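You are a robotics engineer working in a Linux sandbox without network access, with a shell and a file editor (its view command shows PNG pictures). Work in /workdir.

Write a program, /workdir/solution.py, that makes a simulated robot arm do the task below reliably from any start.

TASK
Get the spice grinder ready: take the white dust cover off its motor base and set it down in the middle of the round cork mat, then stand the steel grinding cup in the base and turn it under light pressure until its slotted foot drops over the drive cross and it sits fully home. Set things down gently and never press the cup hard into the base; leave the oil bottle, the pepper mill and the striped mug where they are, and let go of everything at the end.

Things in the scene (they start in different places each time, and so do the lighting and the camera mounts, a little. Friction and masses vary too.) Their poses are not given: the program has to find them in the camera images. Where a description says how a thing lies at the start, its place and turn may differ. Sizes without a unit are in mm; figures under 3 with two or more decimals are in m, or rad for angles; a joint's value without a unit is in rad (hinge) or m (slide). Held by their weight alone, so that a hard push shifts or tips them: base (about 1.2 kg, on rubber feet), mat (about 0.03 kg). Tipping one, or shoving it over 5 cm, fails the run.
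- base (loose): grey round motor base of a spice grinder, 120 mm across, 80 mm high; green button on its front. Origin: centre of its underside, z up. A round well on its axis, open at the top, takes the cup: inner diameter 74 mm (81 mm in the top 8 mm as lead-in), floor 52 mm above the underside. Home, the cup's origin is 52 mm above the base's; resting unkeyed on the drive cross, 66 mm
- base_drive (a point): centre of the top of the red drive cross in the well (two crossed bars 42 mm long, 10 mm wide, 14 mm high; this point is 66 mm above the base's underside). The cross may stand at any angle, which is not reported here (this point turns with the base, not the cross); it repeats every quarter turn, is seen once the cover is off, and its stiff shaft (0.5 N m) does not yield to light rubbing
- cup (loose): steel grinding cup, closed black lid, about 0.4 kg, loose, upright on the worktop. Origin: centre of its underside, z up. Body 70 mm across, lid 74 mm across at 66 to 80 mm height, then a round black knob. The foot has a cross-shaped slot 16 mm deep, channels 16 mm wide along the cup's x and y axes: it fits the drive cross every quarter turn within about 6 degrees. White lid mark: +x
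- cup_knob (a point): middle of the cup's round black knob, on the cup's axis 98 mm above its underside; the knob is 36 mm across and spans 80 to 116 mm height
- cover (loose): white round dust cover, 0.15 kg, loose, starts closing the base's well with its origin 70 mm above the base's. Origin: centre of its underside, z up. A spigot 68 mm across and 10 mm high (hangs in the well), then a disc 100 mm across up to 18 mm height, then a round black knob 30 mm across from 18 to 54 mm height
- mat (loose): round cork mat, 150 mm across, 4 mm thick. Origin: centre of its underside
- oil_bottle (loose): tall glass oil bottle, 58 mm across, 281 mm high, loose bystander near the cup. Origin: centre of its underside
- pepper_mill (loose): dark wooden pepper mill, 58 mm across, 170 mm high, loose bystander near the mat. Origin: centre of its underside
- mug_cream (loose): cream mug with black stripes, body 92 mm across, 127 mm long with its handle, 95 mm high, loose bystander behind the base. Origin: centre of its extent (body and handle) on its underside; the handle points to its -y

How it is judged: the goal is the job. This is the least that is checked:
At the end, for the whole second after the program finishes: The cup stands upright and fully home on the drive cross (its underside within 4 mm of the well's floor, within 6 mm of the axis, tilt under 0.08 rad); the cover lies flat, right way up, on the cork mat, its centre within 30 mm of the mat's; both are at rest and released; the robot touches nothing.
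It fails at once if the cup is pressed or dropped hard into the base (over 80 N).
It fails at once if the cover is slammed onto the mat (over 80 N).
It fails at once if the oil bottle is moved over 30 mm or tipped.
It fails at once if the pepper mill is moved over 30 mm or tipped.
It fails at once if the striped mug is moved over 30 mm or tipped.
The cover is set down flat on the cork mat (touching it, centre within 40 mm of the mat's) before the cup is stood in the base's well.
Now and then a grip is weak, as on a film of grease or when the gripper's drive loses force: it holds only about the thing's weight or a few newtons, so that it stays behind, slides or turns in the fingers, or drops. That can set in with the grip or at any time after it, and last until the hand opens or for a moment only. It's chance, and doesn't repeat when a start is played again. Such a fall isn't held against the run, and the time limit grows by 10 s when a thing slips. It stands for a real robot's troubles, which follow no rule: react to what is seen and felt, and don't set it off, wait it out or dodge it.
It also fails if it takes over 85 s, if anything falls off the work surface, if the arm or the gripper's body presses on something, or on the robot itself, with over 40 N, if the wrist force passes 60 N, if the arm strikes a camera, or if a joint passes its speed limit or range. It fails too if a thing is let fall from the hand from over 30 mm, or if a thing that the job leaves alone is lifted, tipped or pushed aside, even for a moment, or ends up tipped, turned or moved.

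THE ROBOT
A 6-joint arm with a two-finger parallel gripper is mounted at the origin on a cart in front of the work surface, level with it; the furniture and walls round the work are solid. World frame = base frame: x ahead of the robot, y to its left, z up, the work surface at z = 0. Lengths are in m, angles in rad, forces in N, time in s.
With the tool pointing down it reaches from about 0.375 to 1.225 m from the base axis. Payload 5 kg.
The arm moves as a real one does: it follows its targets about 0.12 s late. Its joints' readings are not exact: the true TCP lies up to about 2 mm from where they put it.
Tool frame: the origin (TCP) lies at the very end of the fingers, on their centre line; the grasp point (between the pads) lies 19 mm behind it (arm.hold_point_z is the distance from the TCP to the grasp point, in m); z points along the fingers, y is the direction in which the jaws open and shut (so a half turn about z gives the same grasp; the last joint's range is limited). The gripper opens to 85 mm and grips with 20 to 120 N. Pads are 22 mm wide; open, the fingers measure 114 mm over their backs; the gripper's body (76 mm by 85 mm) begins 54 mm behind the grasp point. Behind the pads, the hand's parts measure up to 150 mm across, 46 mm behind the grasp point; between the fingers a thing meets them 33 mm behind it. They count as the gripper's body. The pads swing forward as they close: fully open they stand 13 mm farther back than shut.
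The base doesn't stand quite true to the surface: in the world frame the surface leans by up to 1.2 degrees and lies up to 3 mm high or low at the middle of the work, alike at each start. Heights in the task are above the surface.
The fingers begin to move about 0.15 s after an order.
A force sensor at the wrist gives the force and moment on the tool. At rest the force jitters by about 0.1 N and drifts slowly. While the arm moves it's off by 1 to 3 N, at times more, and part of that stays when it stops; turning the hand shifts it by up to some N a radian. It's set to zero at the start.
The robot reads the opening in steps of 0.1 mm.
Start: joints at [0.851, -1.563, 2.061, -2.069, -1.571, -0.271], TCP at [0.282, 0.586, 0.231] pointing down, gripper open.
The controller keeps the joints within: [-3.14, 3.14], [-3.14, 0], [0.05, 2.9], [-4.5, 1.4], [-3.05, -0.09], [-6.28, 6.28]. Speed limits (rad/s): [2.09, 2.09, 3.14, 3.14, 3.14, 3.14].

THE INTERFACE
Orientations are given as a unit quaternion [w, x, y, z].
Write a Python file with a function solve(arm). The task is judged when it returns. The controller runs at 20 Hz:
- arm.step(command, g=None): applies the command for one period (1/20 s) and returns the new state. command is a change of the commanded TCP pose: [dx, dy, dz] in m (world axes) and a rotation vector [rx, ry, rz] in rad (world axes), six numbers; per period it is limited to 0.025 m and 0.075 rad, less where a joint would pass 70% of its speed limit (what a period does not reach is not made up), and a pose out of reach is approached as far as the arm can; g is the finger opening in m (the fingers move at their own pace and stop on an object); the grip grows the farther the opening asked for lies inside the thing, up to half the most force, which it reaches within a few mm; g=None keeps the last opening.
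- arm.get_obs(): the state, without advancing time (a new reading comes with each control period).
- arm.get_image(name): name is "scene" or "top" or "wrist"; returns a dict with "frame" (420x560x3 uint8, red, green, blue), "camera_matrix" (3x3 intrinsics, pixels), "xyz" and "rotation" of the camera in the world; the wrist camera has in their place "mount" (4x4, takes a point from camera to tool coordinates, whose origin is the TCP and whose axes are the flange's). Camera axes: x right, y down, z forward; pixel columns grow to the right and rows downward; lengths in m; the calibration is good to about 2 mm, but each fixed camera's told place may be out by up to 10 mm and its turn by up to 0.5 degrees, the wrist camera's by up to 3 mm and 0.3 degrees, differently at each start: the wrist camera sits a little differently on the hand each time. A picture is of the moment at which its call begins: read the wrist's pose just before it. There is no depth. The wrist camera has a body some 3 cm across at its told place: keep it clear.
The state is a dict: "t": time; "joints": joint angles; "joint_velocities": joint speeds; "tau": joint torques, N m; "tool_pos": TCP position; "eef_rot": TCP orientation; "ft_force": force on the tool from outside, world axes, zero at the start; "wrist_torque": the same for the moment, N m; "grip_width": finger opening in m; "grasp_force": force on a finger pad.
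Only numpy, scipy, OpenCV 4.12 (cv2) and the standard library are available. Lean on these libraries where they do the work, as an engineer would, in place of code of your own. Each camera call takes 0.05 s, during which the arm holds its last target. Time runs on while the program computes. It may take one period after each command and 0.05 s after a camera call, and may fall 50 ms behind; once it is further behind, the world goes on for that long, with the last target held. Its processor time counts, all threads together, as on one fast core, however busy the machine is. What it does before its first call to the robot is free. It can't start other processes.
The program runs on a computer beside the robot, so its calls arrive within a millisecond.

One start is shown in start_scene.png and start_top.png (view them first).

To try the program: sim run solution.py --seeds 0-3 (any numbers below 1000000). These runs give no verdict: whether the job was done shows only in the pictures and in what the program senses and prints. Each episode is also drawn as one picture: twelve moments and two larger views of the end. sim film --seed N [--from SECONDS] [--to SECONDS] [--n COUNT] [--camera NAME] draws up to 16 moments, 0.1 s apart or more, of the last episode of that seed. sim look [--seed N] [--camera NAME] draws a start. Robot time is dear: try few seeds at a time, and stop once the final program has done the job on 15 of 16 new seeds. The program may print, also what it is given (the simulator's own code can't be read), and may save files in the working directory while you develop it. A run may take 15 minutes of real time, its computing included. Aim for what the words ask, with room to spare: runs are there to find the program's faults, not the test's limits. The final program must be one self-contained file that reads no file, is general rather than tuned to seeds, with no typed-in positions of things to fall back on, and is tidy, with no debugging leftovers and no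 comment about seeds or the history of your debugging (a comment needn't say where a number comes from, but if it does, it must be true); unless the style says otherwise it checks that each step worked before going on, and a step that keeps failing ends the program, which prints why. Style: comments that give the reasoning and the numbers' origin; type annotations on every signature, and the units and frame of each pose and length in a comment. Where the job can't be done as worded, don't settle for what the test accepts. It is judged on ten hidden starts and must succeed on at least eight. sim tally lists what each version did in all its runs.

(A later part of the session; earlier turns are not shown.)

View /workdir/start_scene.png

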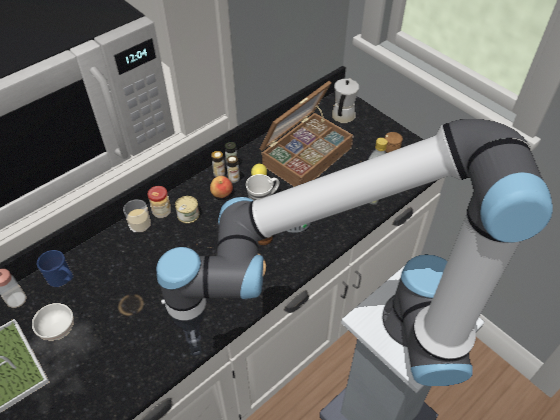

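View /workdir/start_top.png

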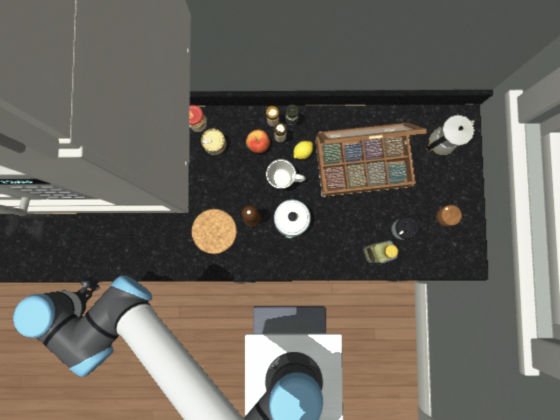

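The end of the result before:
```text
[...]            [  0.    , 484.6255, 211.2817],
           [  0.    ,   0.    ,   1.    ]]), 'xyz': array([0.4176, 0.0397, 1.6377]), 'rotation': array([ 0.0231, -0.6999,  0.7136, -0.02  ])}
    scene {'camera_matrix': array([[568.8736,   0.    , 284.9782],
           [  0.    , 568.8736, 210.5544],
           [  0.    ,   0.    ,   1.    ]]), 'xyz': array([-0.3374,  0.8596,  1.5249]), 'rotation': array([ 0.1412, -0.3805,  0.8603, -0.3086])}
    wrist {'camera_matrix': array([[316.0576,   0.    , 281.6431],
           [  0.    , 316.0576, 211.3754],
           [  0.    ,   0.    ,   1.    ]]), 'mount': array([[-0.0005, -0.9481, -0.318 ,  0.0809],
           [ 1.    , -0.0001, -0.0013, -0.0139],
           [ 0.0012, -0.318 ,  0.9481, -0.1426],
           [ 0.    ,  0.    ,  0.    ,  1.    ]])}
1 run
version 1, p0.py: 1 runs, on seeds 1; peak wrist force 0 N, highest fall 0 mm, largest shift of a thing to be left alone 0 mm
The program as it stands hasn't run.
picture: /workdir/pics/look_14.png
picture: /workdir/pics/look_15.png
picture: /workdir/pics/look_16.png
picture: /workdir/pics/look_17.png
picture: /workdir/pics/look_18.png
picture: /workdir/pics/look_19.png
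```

```bash
cd /workdir; python3 -c "
import cv2,numpy as np
ims=[cv2.imread(f'pics/look_{i}.png') for i in range(14,20)]
cv2.imwrite('m.png',np.vstack([np.hstack(ims[i:i+3]) for i in range(0,6,3)]))
import pickle
D=pickle.load(open('d/p0.pkl','rb'))
cv2.imwrite('m2.png',np.hstack([cv2.resize(D[n]['frame'][...,::-1],None,fx=1.75,fy=1.75,interpolation=cv2.INTER_CUBIC) for n in ('top','scene')]))
"; ls pics
```

View /workdir/m.png

View /workdir/m2.png

```text
look_1.png
look_10.png
look_11.png
look_12.png
look_13.png
look_14.png
look_15.png
look_16.png
look_17.png
look_18.png
look_19.png
look_2.png
look_3.png
look_4.png
look_5.png
look_6.png
look_7.png
look_8.png
look_9.png
```

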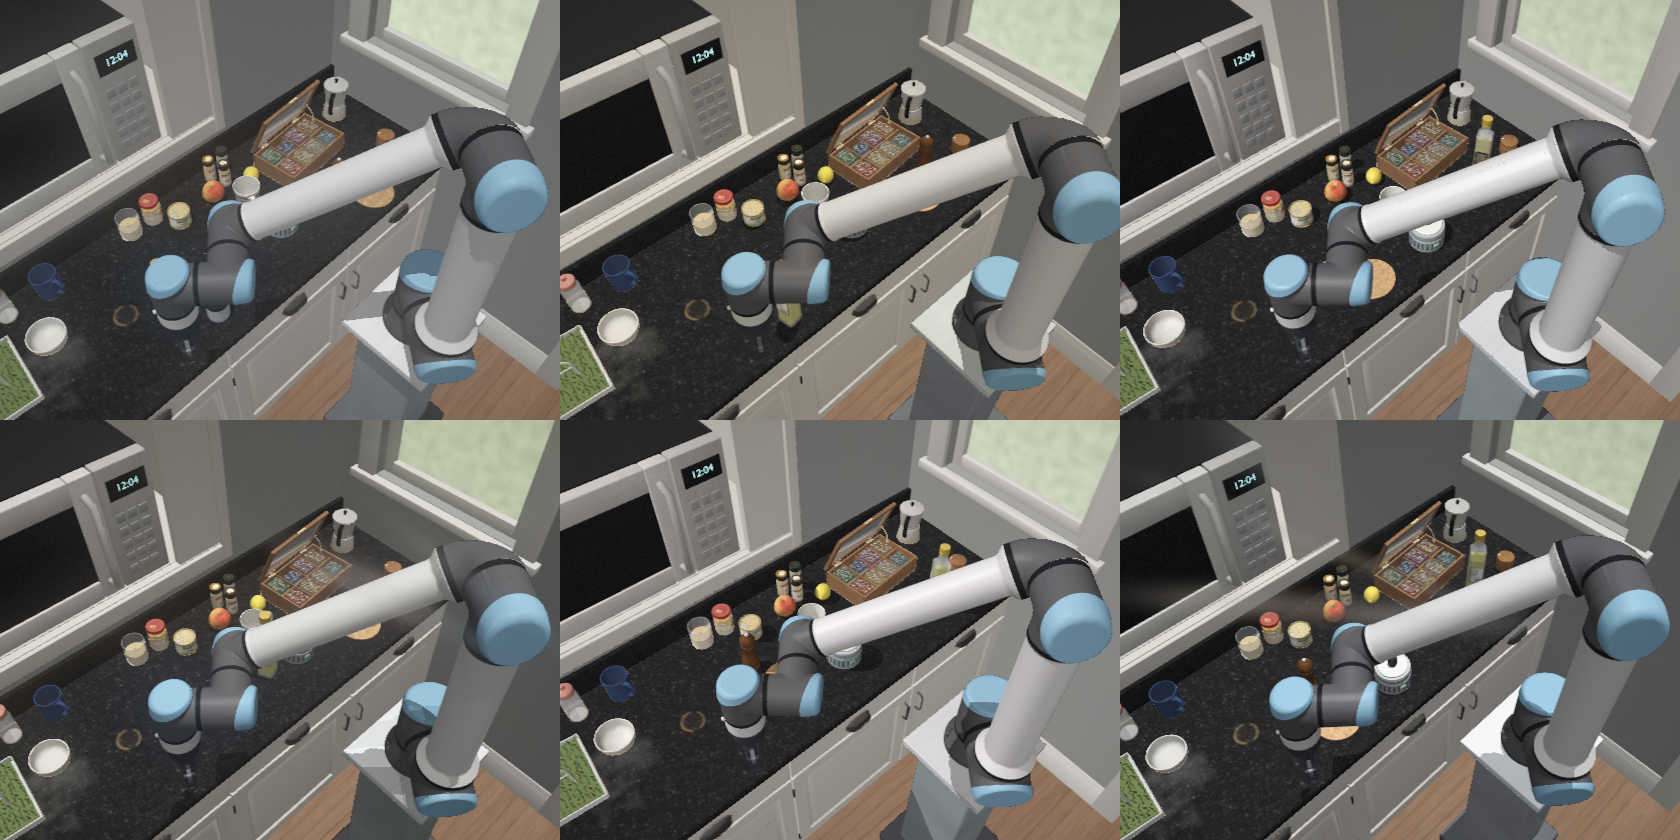

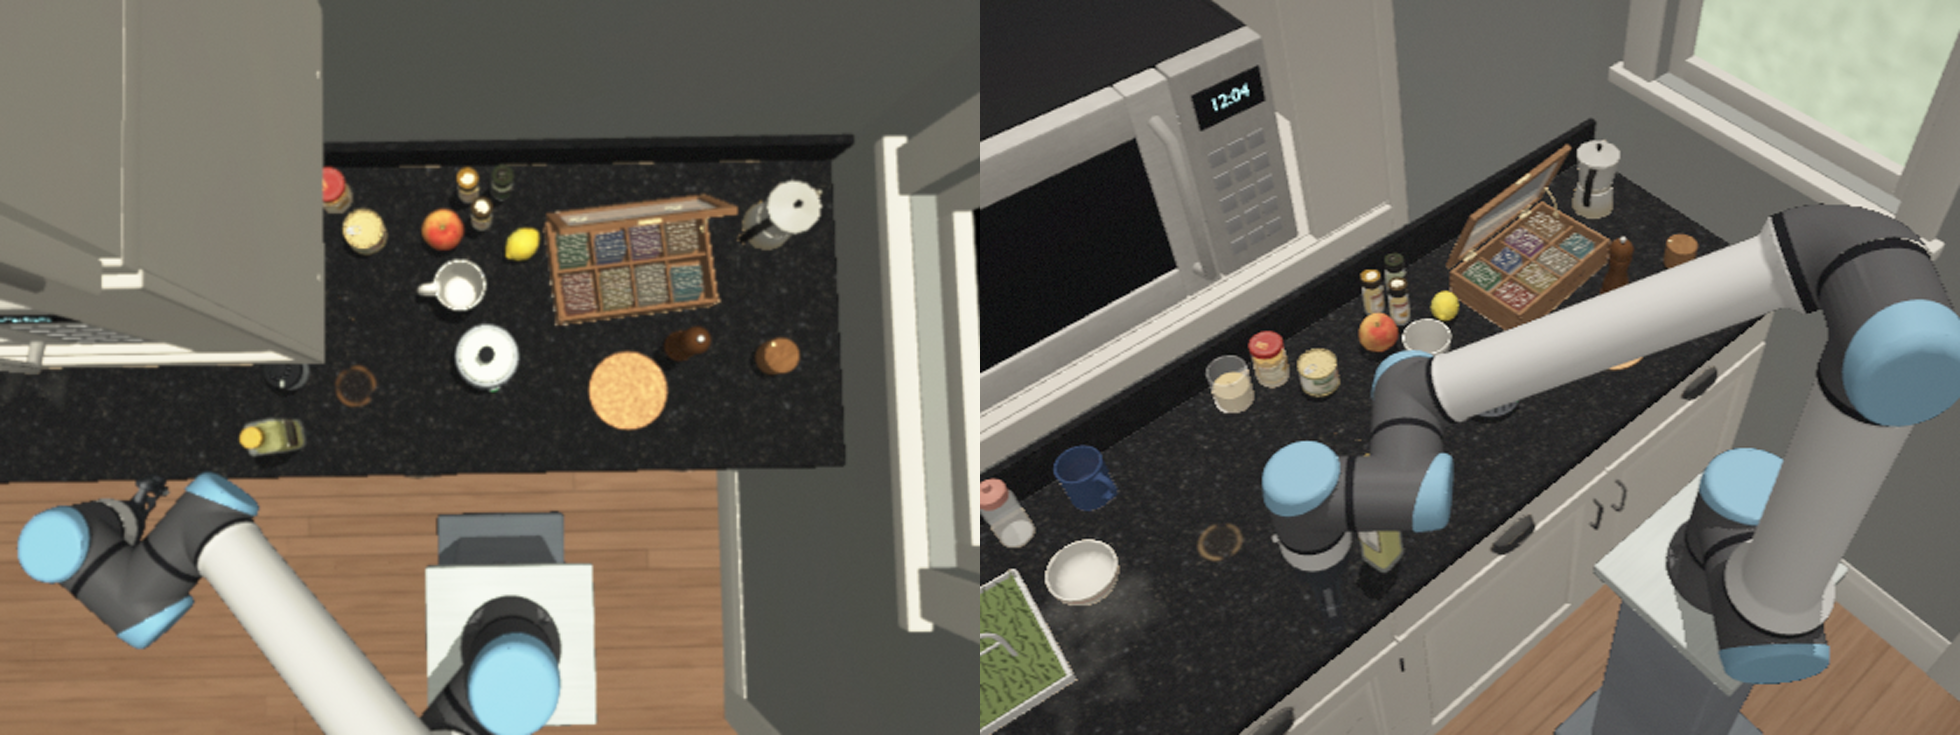

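```bash
cd /workdir; cat > tri.py <<'E'
import pickle,numpy as np,cv2
from scipy.spatial.transform import Rotation as R
np.set_printoptions(precision=4,suppress=True)
D=pickle.load(open('d/p0.pkl','rb'))
def ray(n,u):
    c=D[n];r=R.from_quat(c['rotation'],scalar_first=True).as_matrix()
    d=r@np.linalg.solve(c['camera_matrix'],[u[0]/1.75,u[1]/1.75,1]);return np.array(c['xyz']),d/np.linalg.norm(d)
def tri(a,b):
    o1,d1=ray('top',a);o2,d2=ray('scene',(b[0]-980,b[1]))
    t=np.linalg.lstsq(np.c_[d1,-d2],o2-o1,rcond=None)[0];return o1+t[0]*d1,o2+t[1]*d2
def pl(n,u,z):
    o,d=ray(n,u);return o+d*(z-o[2])/d[2]
print('cab corner',tri((324,362),(1408,224)))
print('trim',tri((296,360),(1392,215)))
print('clock',tri((25,322),(1232,100)))
print('moka',tri((798,203),(1599,146)))
print('jar',tri((778,356),(1682,245)))
print('sill',tri((880,140),(1610,68)))
print('box lid',tri((735,210),(1568,148)))
for u in [(0,482),(845,466),(835,160),(330,165),(560,324),(718,303),(628,390),(355,385)]: print(u,pl('top',u,0))
print(pl('top',(486,355),.1),pl('top',(285,370),.08),pl('top',(250,438),.28))
for z in (.4,.5,.6,.7): print(pl('top',(324,362),z))
E
python3 tri.py
```

```text
cab corner (array([0.4946, 0.2455, 0.5964]), array([0.4965, 0.2473, 0.5969]))
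trim (array([0.4952, 0.2725, 0.629 ]), array([0.4958, 0.2731, 0.6292]))
clock (array([0.5138, 0.4538, 0.8889]), array([0.5139, 0.4539, 0.8889]))
moka (array([ 0.7894, -0.5036,  0.1688]), array([ 0.7936, -0.4998,  0.1685]))
jar (array([ 0.5288, -0.4936,  0.0634]), array([ 0.5314, -0.4913,  0.0628]))
sill (array([ 0.8602, -0.5967,  0.287 ]), array([ 0.8637, -0.5935,  0.2866]))
box lid (array([ 0.7588, -0.3684,  0.252 ]), array([ 0.7623, -0.3652,  0.2519]))
(0, 482) [0.3194 0.9891 0.    ]
(845, 466) [ 0.3194 -0.6349  0.    ]
(835, 160) [ 0.9161 -0.642   0.    ]
(330, 165) [0.9266 0.3487 0.    ]
(560, 324) [ 0.6037 -0.0954  0.    ]
(718, 303) [ 0.6386 -0.403   0.    ]
(628, 390) [ 0.4731 -0.2235  0.    ]
(355, 385) [0.493  0.3037 0.    ]
[0.5383 0.0487 0.1   ] [0.5194 0.4196 0.08  ] [0.3986 0.4273 0.28  ]
[0.5091 0.2843 0.4   ]
[0.5017 0.2646 0.5   ]
[0.4943 0.2448 0.6   ]
[0.4869 0.225  0.7   ]
```

```bash
cd /workdir; cat > p1.py <<'E'
import numpy as np, pickle, time, cv2, os
from scipy.spatial.transform import Rotation as R
def down(yaw): return R.from_euler('z',yaw)*R.from_euler('x',np.pi)
def solve(arm):
    np.set_printoptions(precision=4,suppress=True)
    o=arm.get_obs(); S={'p':np.array(o['tool_pos']),'r':R.from_quat(o['eef_rot'],scalar_first=True)}
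    V=[];L=[]
    def shot(n,tag):
        o=arm.get_obs(); im=arm.get_image(n); im['o']=o; im['name']=n; im['tag']=tag; V.append(im); return im
    def go(p,r,g=None):
        p=np.array(p,float); d=p-S['p']; w=(r*S['r'].inv()).as_rotvec()
        n=int(max(np.linalg.norm(d)/.35*1.5,np.linalg.norm(w)/1.4*1.5,.6)*20)+1
        s=np.linspace(0,1,n+1); s=3*s*s-2*s**3
        for k in np.diff(s): L.append(arm.step(np.r_[d*k,w*k],g))
        for k in range(7): L.append(arm.step(np.zeros(6)))
        S['p']=p;S['r']=r
        o=L[-1];print(round(o['t'],2),(o['tool_pos']-p)*1e3,(R.from_quat(o['eef_rot'],scalar_first=True)*r.inv()).as_rotvec(),o['ft_force'],o['wrist_torque'])
    top=shot('top','start');shot('scene','start')
    first=not os.path.exists('d/under')
    if first:
        open('d/under','w')
        go([.28,.58,.42],down(np.pi-.01))
        go([.28,.58,.42],R.from_euler('y',-1.0)*down(np.pi-.01));shot('wrist','under')
        go([.28,.72,.42],R.from_euler('y',-1.0)*down(np.pi-.01));shot('wrist','under');shot('scene','under');shot('top','under')
        go([.28,.58,.42],down(np.pi-.01))
    else: go([.28,.58,.36],down(2.))
    for p in ([.31,.42,.48],[.36,.18,.48],[.40,-.10,.48]):
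        go(p,down(np.pi)); shot('wrist','survey')
    shot('scene','survey')
    hsv=cv2.cvtColor(top['frame'],cv2.COLOR_RGB2HSV)
    m=((hsv[...,1]<50)&(hsv[...,2]>150)).astype(np.uint8)
    Rc=R.from_quat(top['rotation'],scalar_first=True).as_matrix()
    k=np.zeros((41,41),np.float32);yy,xx=np.mgrid[-20:21,-20:21];rr=np.hypot(xx,yy)
    k[(rr>7)&(rr<15)]=1;k/=k.sum();k[rr<4]=-1/(rr<4).sum()
    sc=cv2.filter2D(m.astype(np.float32),-1,k);v,u=np.unravel_index(sc.argmax(),sc.shape)
    d=Rc@np.linalg.solve(top['camera_matrix'],[u,v,1]);c=top['xyz']+d*(.11-top['xyz'][2])/d[2]
    print(c,sc.max())
    if sc.max()>.8 and abs(c[1])<.15:
        for y in (np.pi,np.pi/2,0.):
            go([c[0],c[1],.33],down(y));shot('wrist','cover')
            if not first: break
    i=0
    while os.path.exists(f'd/s{i}.pkl'): i+=1
    pickle.dump((V,L),open(f'd/s{i}.pkl','wb'));print('saved',i)
E
sim run p1.py --seeds 1
cat > show.py <<'E'
import pickle,sys,cv2,numpy as np
def mont(ims,n=3,f='m.png'):
    ims=list(ims)
    while len(ims)%n: ims.append(np.zeros_like(ims[0]))
    cv2.imwrite(f,np.vstack([np.hstack(ims[i:i+n]) for i in range(0,len(ims),n)])[...,::-1])
if __name__=='__main__':
    V,L=pickle.load(open(sys.argv[1],'rb'));mont([v['frame'] for v in V[2:]])
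E
python3 show.py d/s0.pkl
```

View /workdir/m.png

```text
seed 1: ran (18.1 s)
  peaks (forces smoothed over 0.04 s; joint_speed as a share of its limit): {'wrist_N': 1.9, 'joint_speed': 0.44}
  printed:
    2.65 [ 0.0106 -0.0154 -0.0096] [-0.     -0.     -0.0001] [-0.1814  1.5777 -0.0673] [ 0.0014 -0.002  -0.0267]
    4.1 [-0.0192  0.0015 -0.0363] [-0.0001  0.0003  0.0001] [-0.799   1.4043 -0.1399] [0.0165 1.728  0.0074]
    5.15 [-0.0156 -0.0322 -0.0107] [-0.  0.  0.] [-0.5952  1.1737  0.2704] [0.0161 1.7276 0.0105]
    6.75 [ 0.0472  0.0262 -0.0074] [ 0.     -0.0003 -0.0001] [0.1987 1.5296 0.0897] [ 0.0069  0.002  -0.0266]
    7.85 [0.0167 0.0165 0.0227] [ 0.     -0.0001 -0.0001] [0.0123 1.4484 0.1307] [ 0.0122  0.0048 -0.0223]
    9.35 [-0.0057  0.0318  0.0007] [ 0. -0. -0.] [-0.0899  1.2816  0.0755] [ 0.0174  0.0002 -0.0144]
    11.0 [ 0.0013  0.0181 -0.0002] [ 0.      0.     -0.0001] [ 0.1059  1.2188 -0.0298] [ 0.0209 -0.0055 -0.0255]
    [0.5403 0.0508 0.11  ] 1.0
    12.55 [-0.0242 -0.0128  0.0059] [-0.      0.0001  0.0001] [-0.1164  1.2451  0.3199] [ 0.0212  0.0065 -0.012 ]
    14.65 [ 0.0058  0.0082 -0.0002] [ 0.     -0.      0.0002] [0.1072 0.1437 0.0464] [ 0.0062 -0.0069  0.0011]
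    16.75 [-0.0068  0.0091 -0.015 ] [0.     0.     0.0002] [-0.9617  0.1235  0.3295] [ 0.015   0.0104 -0.0042]
    saved 0
seed 1 drawn, picture: /workdir/pics/film_2_1.png
1 run
```

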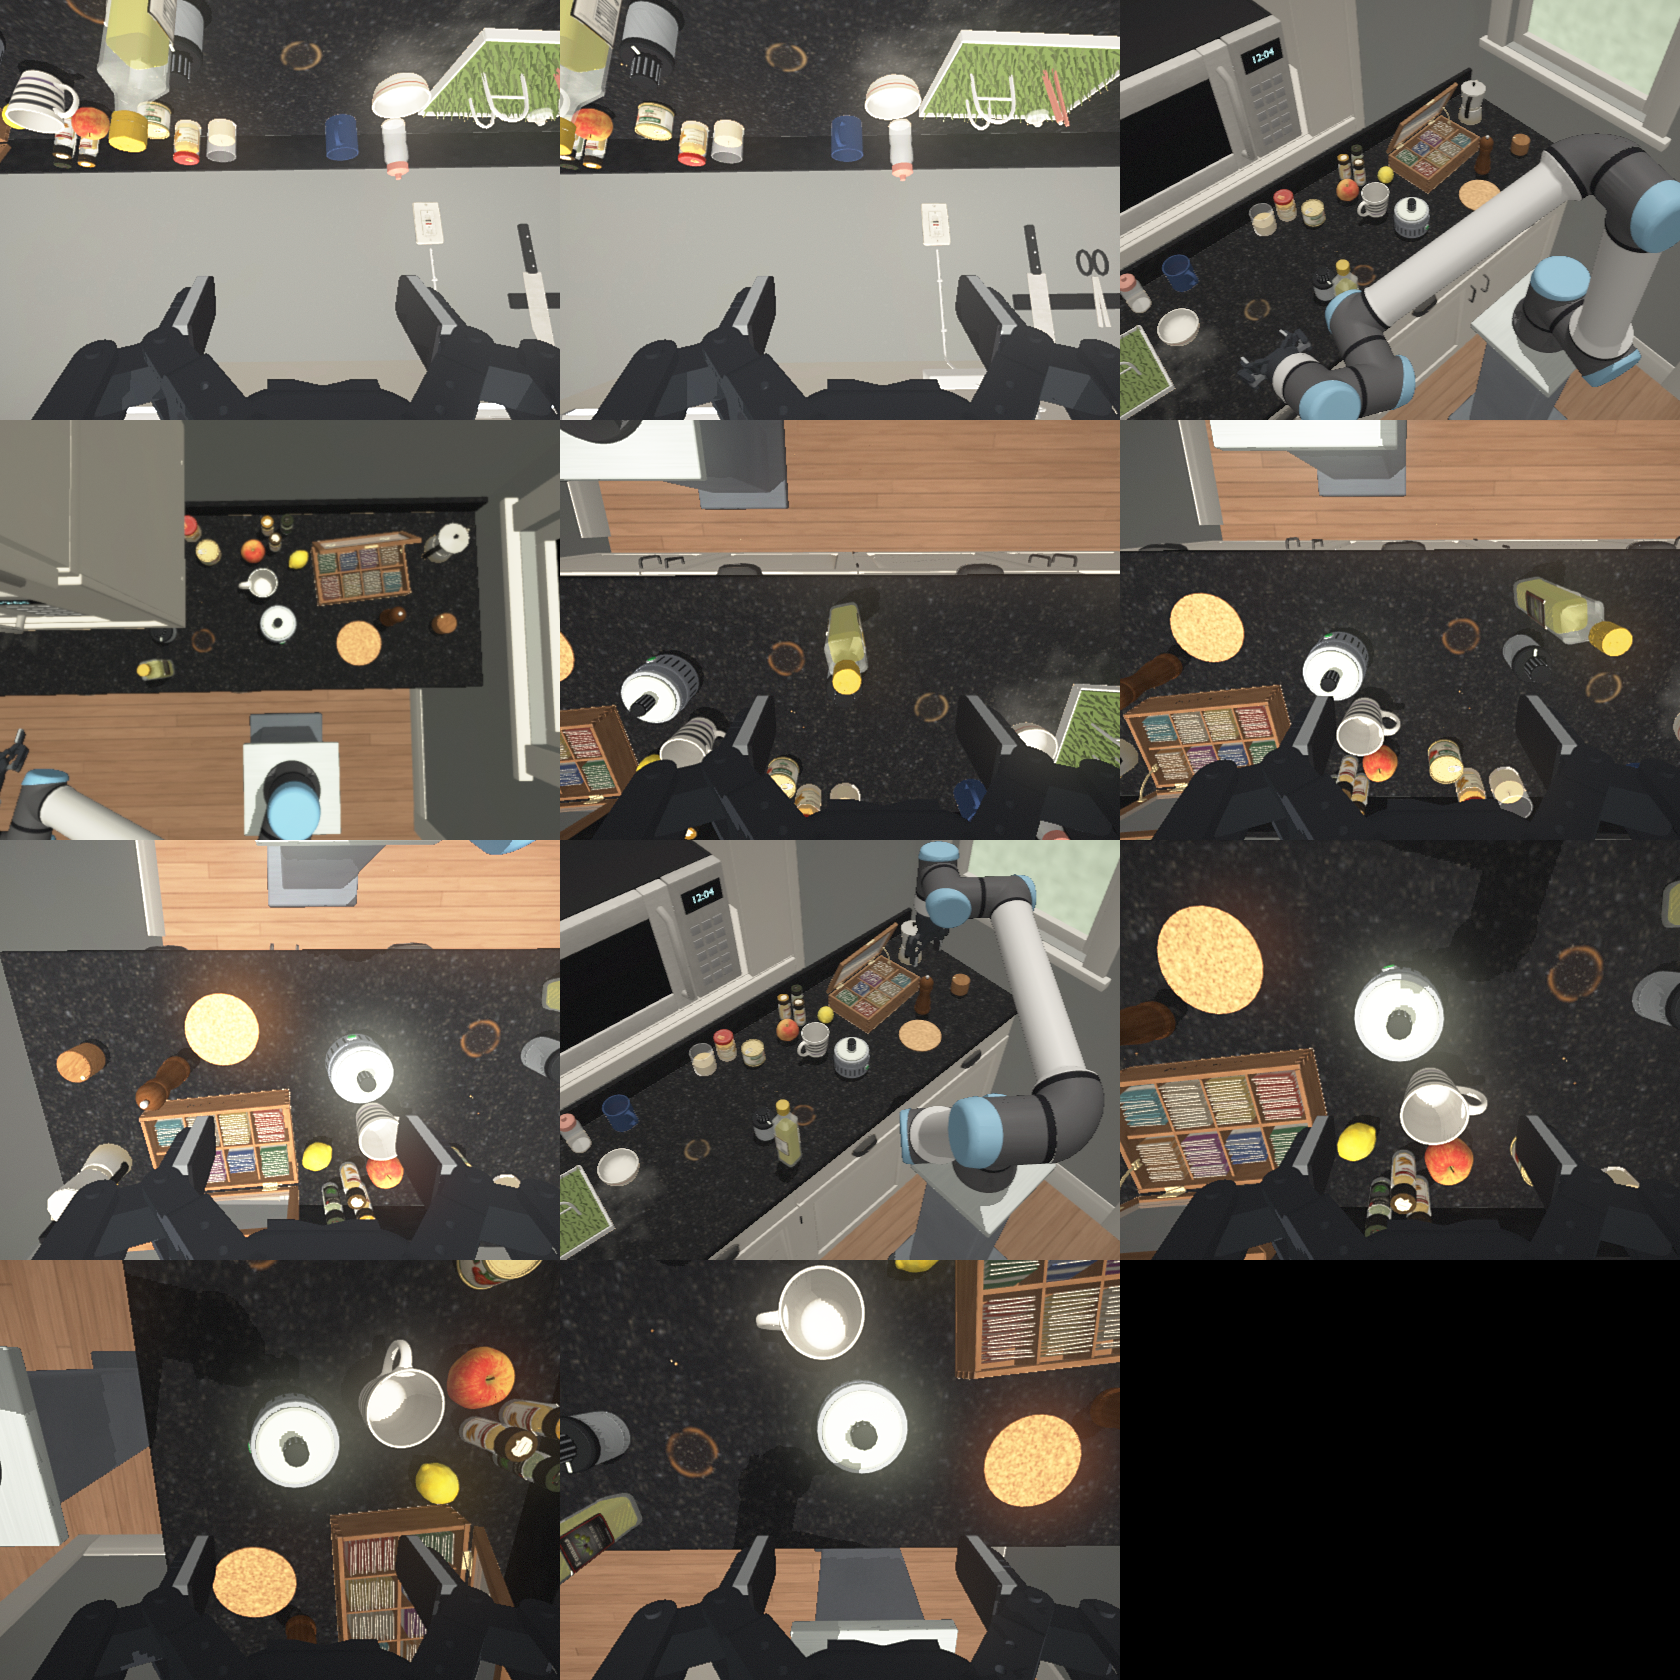

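```bash
cd /workdir; for s in 0 2 4 7 10 11; do sim run p1.py --seeds $s | grep -E "ran|saved|peaks|fail"; done; python3 -c "
from show import *
ims=[]
for i in range(1,7):
    V,L=pickle.load(open(f'd/s{i}.pkl','rb'));ims+=[v['frame'][40:360] for v in V[2:6]]
mont(ims,4)"
```

View /workdir/m.png

```text
seed 0: ran (9.05 s)
  peaks (forces smoothed over 0.04 s; joint_speed as a share of its limit): {'wrist_N': 1.42, 'joint_speed': 0.52}
    saved 1
seed 2: ran (8.8 s)
  peaks (forces smoothed over 0.04 s; joint_speed as a share of its limit): {'wrist_N': 1.69, 'joint_speed': 0.52}
    saved 2
seed 4: ran (9.05 s)
  peaks (forces smoothed over 0.04 s; joint_speed as a share of its limit): {'wrist_N': 1.41, 'joint_speed': 0.52}
    saved 3
seed 7: ran (8.9 s)
  peaks (forces smoothed over 0.04 s; joint_speed as a share of its limit): {'wrist_N': 1.62, 'joint_speed': 0.52}
    saved 4
seed 10: ran (8.9 s)
  peaks (forces smoothed over 0.04 s; joint_speed as a share of its limit): {'wrist_N': 1.6, 'joint_speed': 0.52}
    saved 5
seed 11: ran (9.05 s)
  peaks (forces smoothed over 0.04 s; joint_speed as a share of its limit): {'wrist_N': 1.46, 'joint_speed': 0.52}
    saved 6
```

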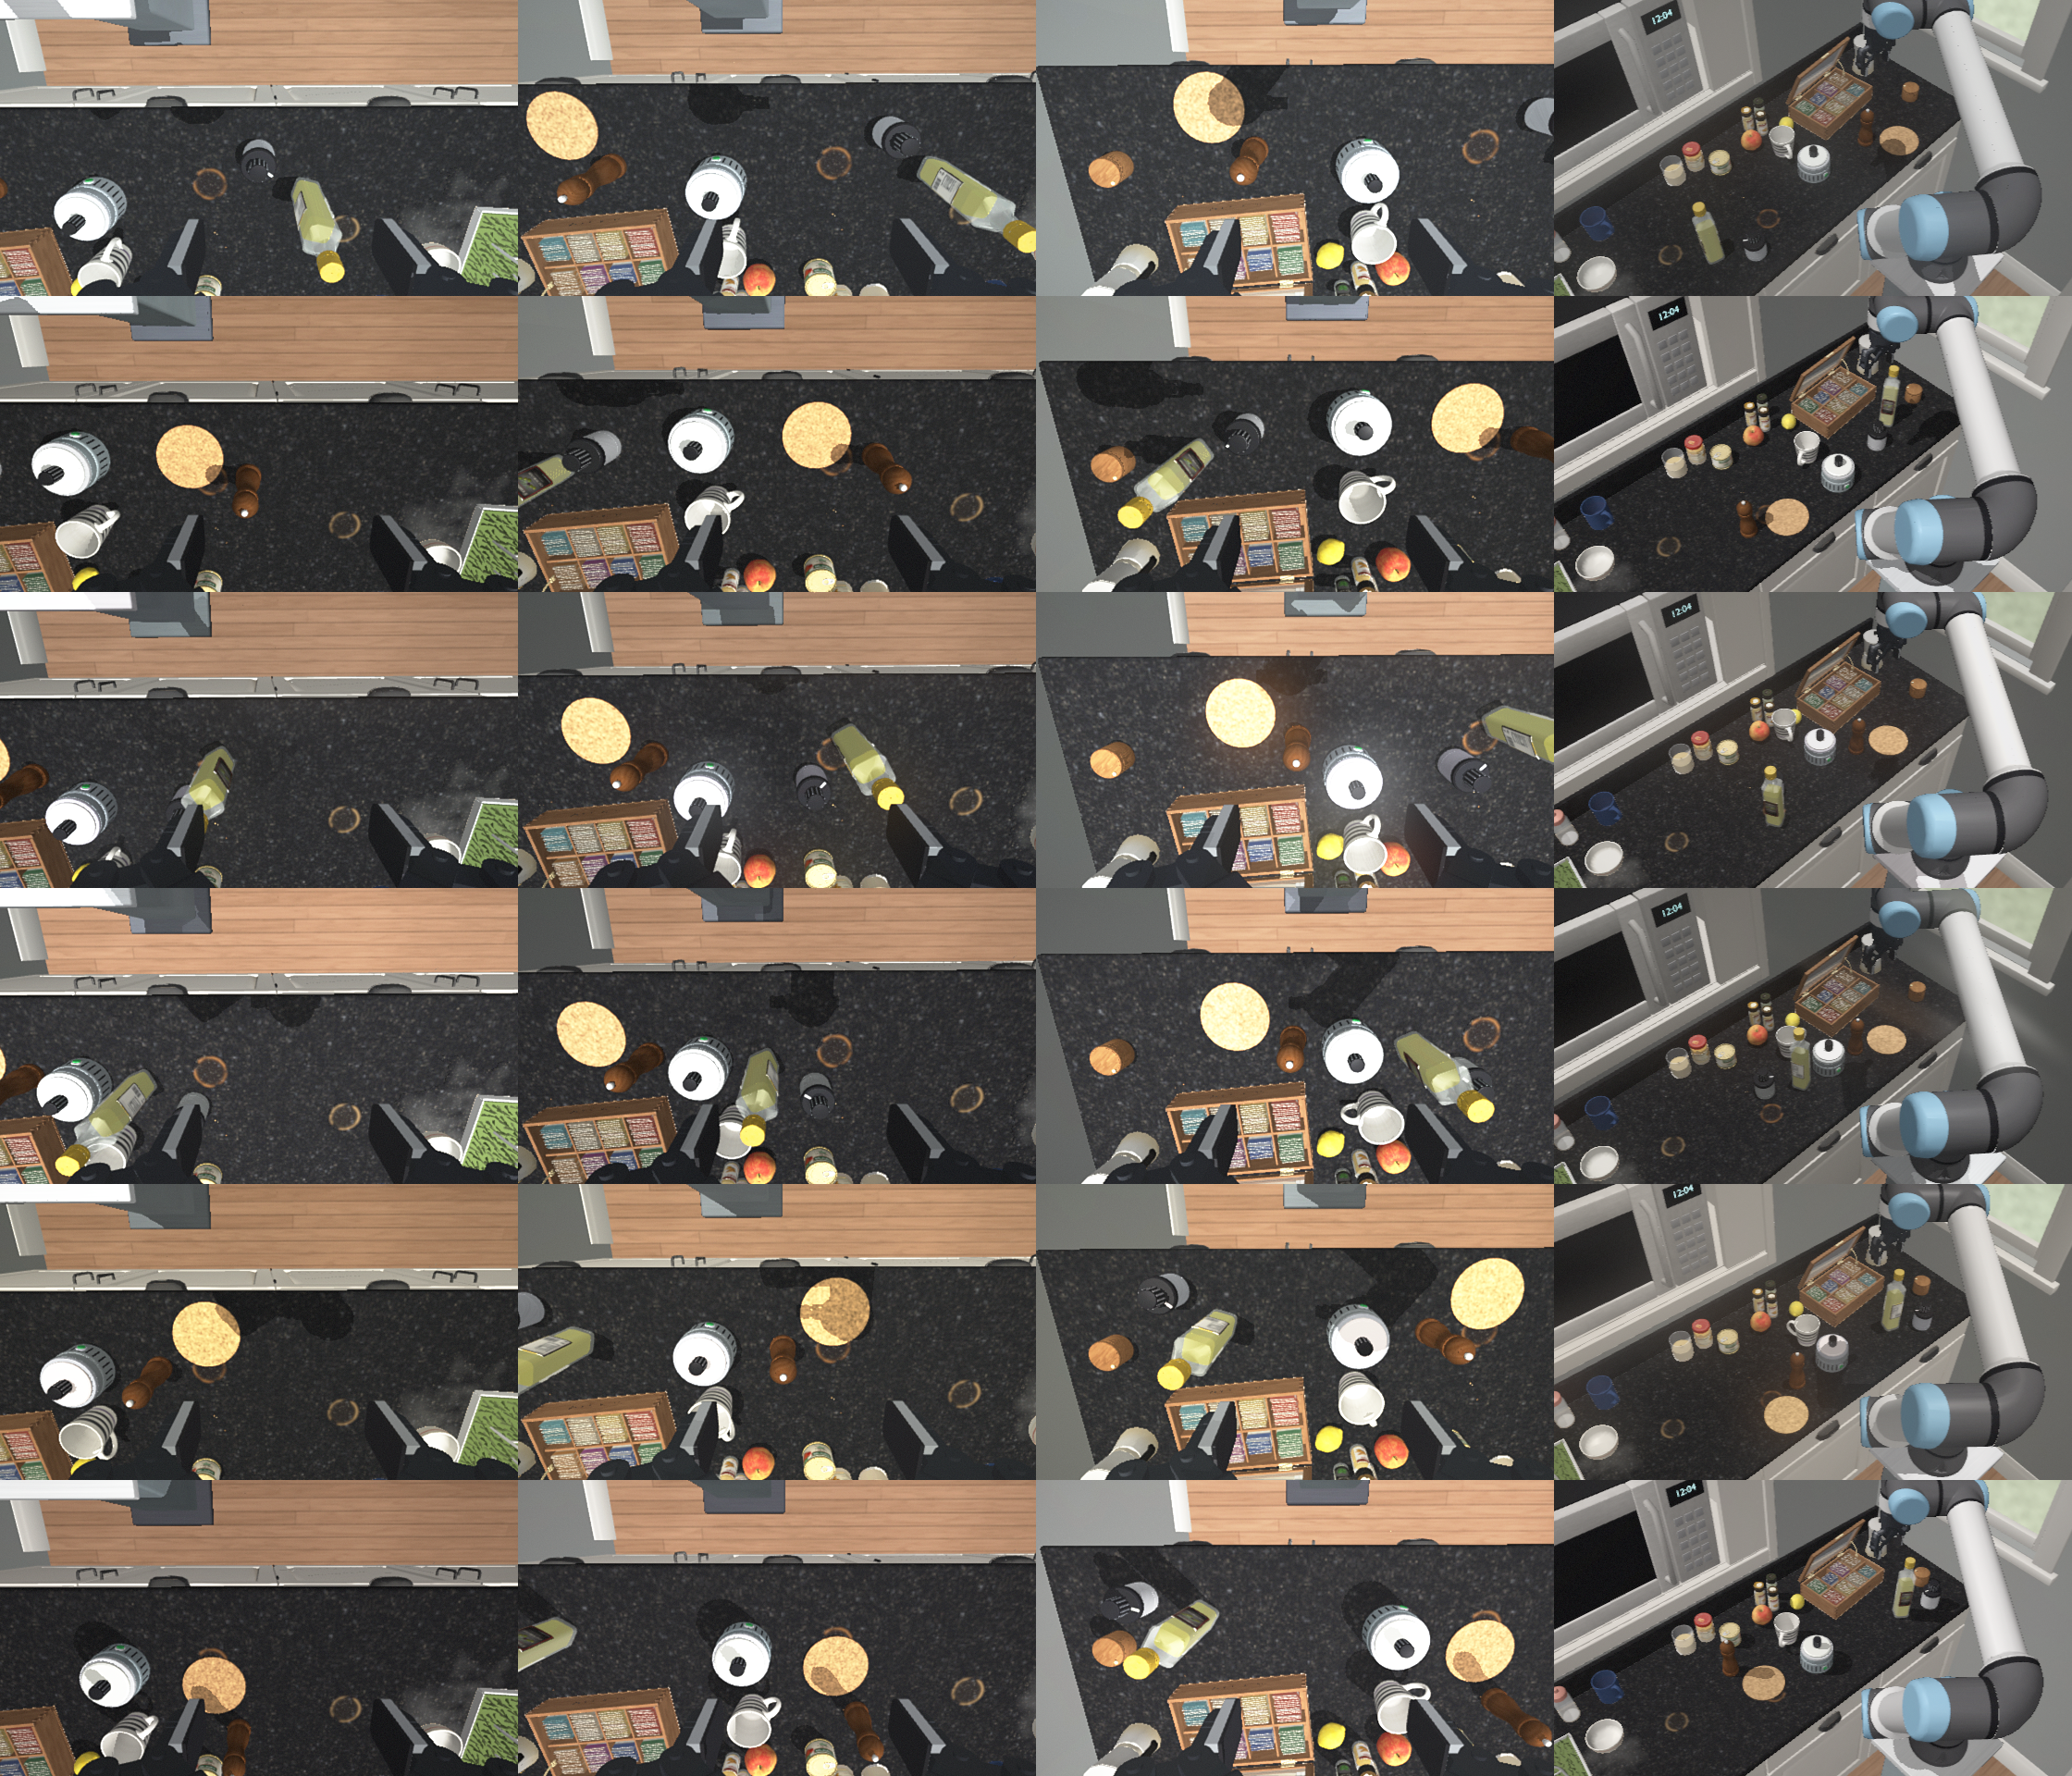

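```bash
cd /workdir; cat > cal.py <<'E'
import pickle,numpy as np,cv2,time
from show import mont
from scipy.spatial.transform import Rotation as R
from scipy.optimize import least_squares
np.set_printoptions(precision=3,suppress=True,linewidth=160)
def T(p,r): M=np.eye(4);M[:3,:3]=r.as_matrix();M[:3,3]=p;return M
def tool(v): return T(v['o']['tool_pos'],R.from_quat(v['o']['eef_rot'],scalar_first=True))
res=.0015;G=np.array([[0,res,.33],[res,0,-.5],[0,0,1]]);SZ=(750,300)
def H(v,x=np.zeros(13)):
    C=np.linalg.inv(T([.5,0,x[8]],R.from_rotvec([x[6],x[7],0]))@T([-.5,0,0],R.identity()))@tool(v)@v['mount']@T(x[:3],R.from_rotvec(x[3:6]))
    K=v['camera_matrix'].copy();K[:2,:2]*=1+x[9];K[:2,2]+=x[11:13]*300
    return K@np.linalg.inv(C)[:3][:,[0,1,3]]
def pt(H,p): return cv2.perspectiveTransform(p.reshape(-1,1,2).astype(float),H)[:,0]
for s in range(7):
    V=[v for v in pickle.load(open(f'd/s{s}.pkl','rb'))[0] if v['name']=='wrist' and v['tag']!='under']
    ims=[];ms=[]
    for v in V:
        g=cv2.cvtColor(v['frame'],cv2.COLOR_RGB2GRAY);ok=np.zeros_like(g);ok[:270]=1;ok[:350,235:390]=1
        ok&=cv2.medianBlur(g,7)<85
        w=cv2.warpPerspective(g.astype(np.float32),H(v)@G,SZ,flags=cv2.WARP_INVERSE_MAP|cv2.INTER_LINEAR)
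        ms.append(cv2.erode(cv2.warpPerspective(ok,H(v)@G,SZ,flags=cv2.WARP_INVERSE_MAP),np.ones((31,31))))
        ims.append(np.clip(128+8*(cv2.GaussianBlur(w,None,1)-cv2.GaussianBlur(w,None,5)),0,255).astype(np.uint8))
    if s==0: mont([np.dstack([i,i,i*m]) for i,m in zip(ims,ms)],2)
    M=[]
    for i in range(len(V)):
      for j in range(i):
        p=cv2.goodFeaturesToTrack(ims[i],80,.01,15,mask=ms[i]&ms[j])
        if p is None: continue
        q,st,e=cv2.calcOpticalFlowPyrLK(ims[i],ims[j],p,None,winSize=(25,25),maxLevel=1)
        c=np.array([np.corrcoef(cv2.getRectSubPix(ims[i],(25,25),a[0]).ravel(),cv2.getRectSubPix(ims[j],(25,25),b[0]).ravel())[0,1] for a,b in zip(p,q)])
        k=(st[:,0]>0)&(c>.6)
        if s==0: print(i,j,len(p),k.sum(),np.median(c),np.median((q-p)[k],0)*1.5)
        if k.sum()>3: M.append((i,j,pt(H(V[i])@G,p[k]),pt(H(V[j])@G,q[k])))
    K=V[0]['camera_matrix']
    for extra in (0,1):
        sig=np.array([.002]*3+[.003]*3+[.02,.02,.005]+([.01,.05,.005,.005] if extra else [1e-6]*4))
        def und(a,k): n=(a-K[:2,2])/K[0,0];return K[:2,2]+K[0,0]*n*(1+k*(n**2).sum(1,keepdims=True))
        def f(y):
            x=y*sig;Hs=[np.linalg.inv(H(v,x)) for v in V]
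            return np.concatenate([(pt(Hs[i],und(a,x[10]))-pt(Hs[j],und(b,x[10]))).ravel()/.0005 for i,j,a,b in M]+[y])
        r=least_squares(f,np.zeros(13),loss='soft_l1');x=r.x*sig
        print(s,len(r.fun)//2,'t',x[:3]*1e3,'r',np.degrees(x[3:6]),'lean',np.degrees(x[6:8]),'z %.1f'%(x[8]*1e3),x[9:],'res %.2f'%(np.median(abs(r.fun))*.5),K[[0,0,1],[0,2,2]])
E
python3 cal.py
```

View /workdir/m.png

```text
1 0 80 77 0.9784776592386761 [[-2.54   0.804]]
2 0 72 68 0.9731527566843536 [[-4.958 -0.448]]
2 1 80 76 0.9739131894490267 [[-2.247 -1.325]]
3 0 80 75 0.9641746202054267 [[-1.871 -0.409]]
3 1 80 79 0.9746215285735251 [[ 0.726 -1.433]]
3 2 80 70 0.9706691325514174 [[2.669 0.685]]
4 0 80 67 0.9215301743881453 [[-2.936  5.72 ]]
4 1 80 70 0.9512748799747397 [[-0.499  4.76 ]]
4 2 40 32 0.9153572563672076 [[1.164 6.297]]
4 3 80 72 0.9639481359123725 [[-1.307  5.954]]
5 0 80 64 0.9448109255371429 [[-9.315  4.168]]
5 1 80 77 0.968065268475923 [[-7.075  3.391]]
5 2 72 63 0.9648943795479936 [[-5.028  5.718]]
5 3 80 75 0.9816736797348845 [[-7.728  4.98 ]]
5 4 80 67 0.9578192751006822 [[-6.108 -1.348]]
0 1038 t [ 4.813 -4.399 -0.206] r [-0.303 -0.127 -0.119] lean [0.31  0.374] z 2.6 [ 0. -0.  0. -0.] res 0.67 [316.058 281.643 211.375]
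0 1038 t [ 8.063 -5.886 -0.808] r [-0.059  0.106 -0.122] lean [0.546 0.465] z -0.1 [ 0.005 -0.003  0.011 -0.006] res 0.39 [316.058 281.643 211.375]
1 437 t [ 0.074 -0.278  0.549] r [-0.248 -0.121 -0.096] lean [-0.057  0.482] z 4.6 [ 0. -0.  0. -0.] res 0.82 [316.058 281.643 211.375]
1 437 t [-0.089 -0.07   0.051] r [ 0.027  0.219 -0.095] lean [0.519 0.578] z 0.8 [ 0.006 -0.003  0.01  -0.006] res 0.38 [316.058 281.643 211.375]
2 430 t [-0.07  -0.169  0.386] r [-0.178 -0.233 -0.396] lean [0.34  0.358] z 2.7 [ 0. -0.  0. -0.] res 0.61 [316.058 281.643 211.375]
2 430 t [-0.138  0.068 -0.269] r [ 0.164 -0.034 -0.374] lean [0.688 0.765] z -1.8 [ 0.007 -0.003  0.008 -0.006] res 0.36 [316.058 281.643 211.375]
3 457 t [ 0.005 -0.163  0.049] r [-0.264 -0.243 -0.056] lean [0.149 0.568] z 1.0 [ 0. -0.  0. -0.] res 0.76 [316.058 281.643 211.375]
3 457 t [-0.185 -0.034 -0.257] r [ 0.096  0.054 -0.048] lean [0.602 0.61 ] z -0.5 [ 0.004 -0.001  0.012 -0.009] res 0.37 [316.058 281.643 211.375]
4 455 t [ 0.062 -0.217  0.487] r [-0.168 -0.325 -0.084] lean [ 0.237 -0.004] z 3.9 [ 0.  0.  0. -0.] res 0.59 [316.058 281.643 211.375]
4 455 t [-0.06  -0.035  0.015] r [ 0.121 -0.021 -0.066] lean [0.689 0.551] z 0.3 [ 0.006 -0.001  0.012 -0.005] res 0.36 [316.058 281.643 211.375]
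5 457 t [ 0.08  -0.094  0.427] r [-0.292 -0.07  -0.138] lean [0.283 0.389] z 2.1 [ 0. -0.  0. -0.] res 0.63 [316.058 281.643 211.375]
5 457 t [-0.05   0.021  0.02 ] r [ 0.466  0.094 -0.13 ] lean [0.582 1.07 ] z -0.3 [ 0.003 -0.004  0.008 -0.014] res 0.39 [316.058 281.643 211.375]
6 475 t [ 0.026 -0.154  0.528] r [-0.311 -0.35  -0.295] lean [0.3   0.057] z 2.8 [ 0. -0.  0. -0.] res 0.64 [316.058 281.643 211.375]
6 475 t [-0.104  0.112 -0.176] r [ 0.107 -0.056 -0.275] lean [0.851 0.65 ] z -2.1 [ 0.007 -0.002  0.012 -0.007] res 0.29 [316.058 281.643 211.375]
```

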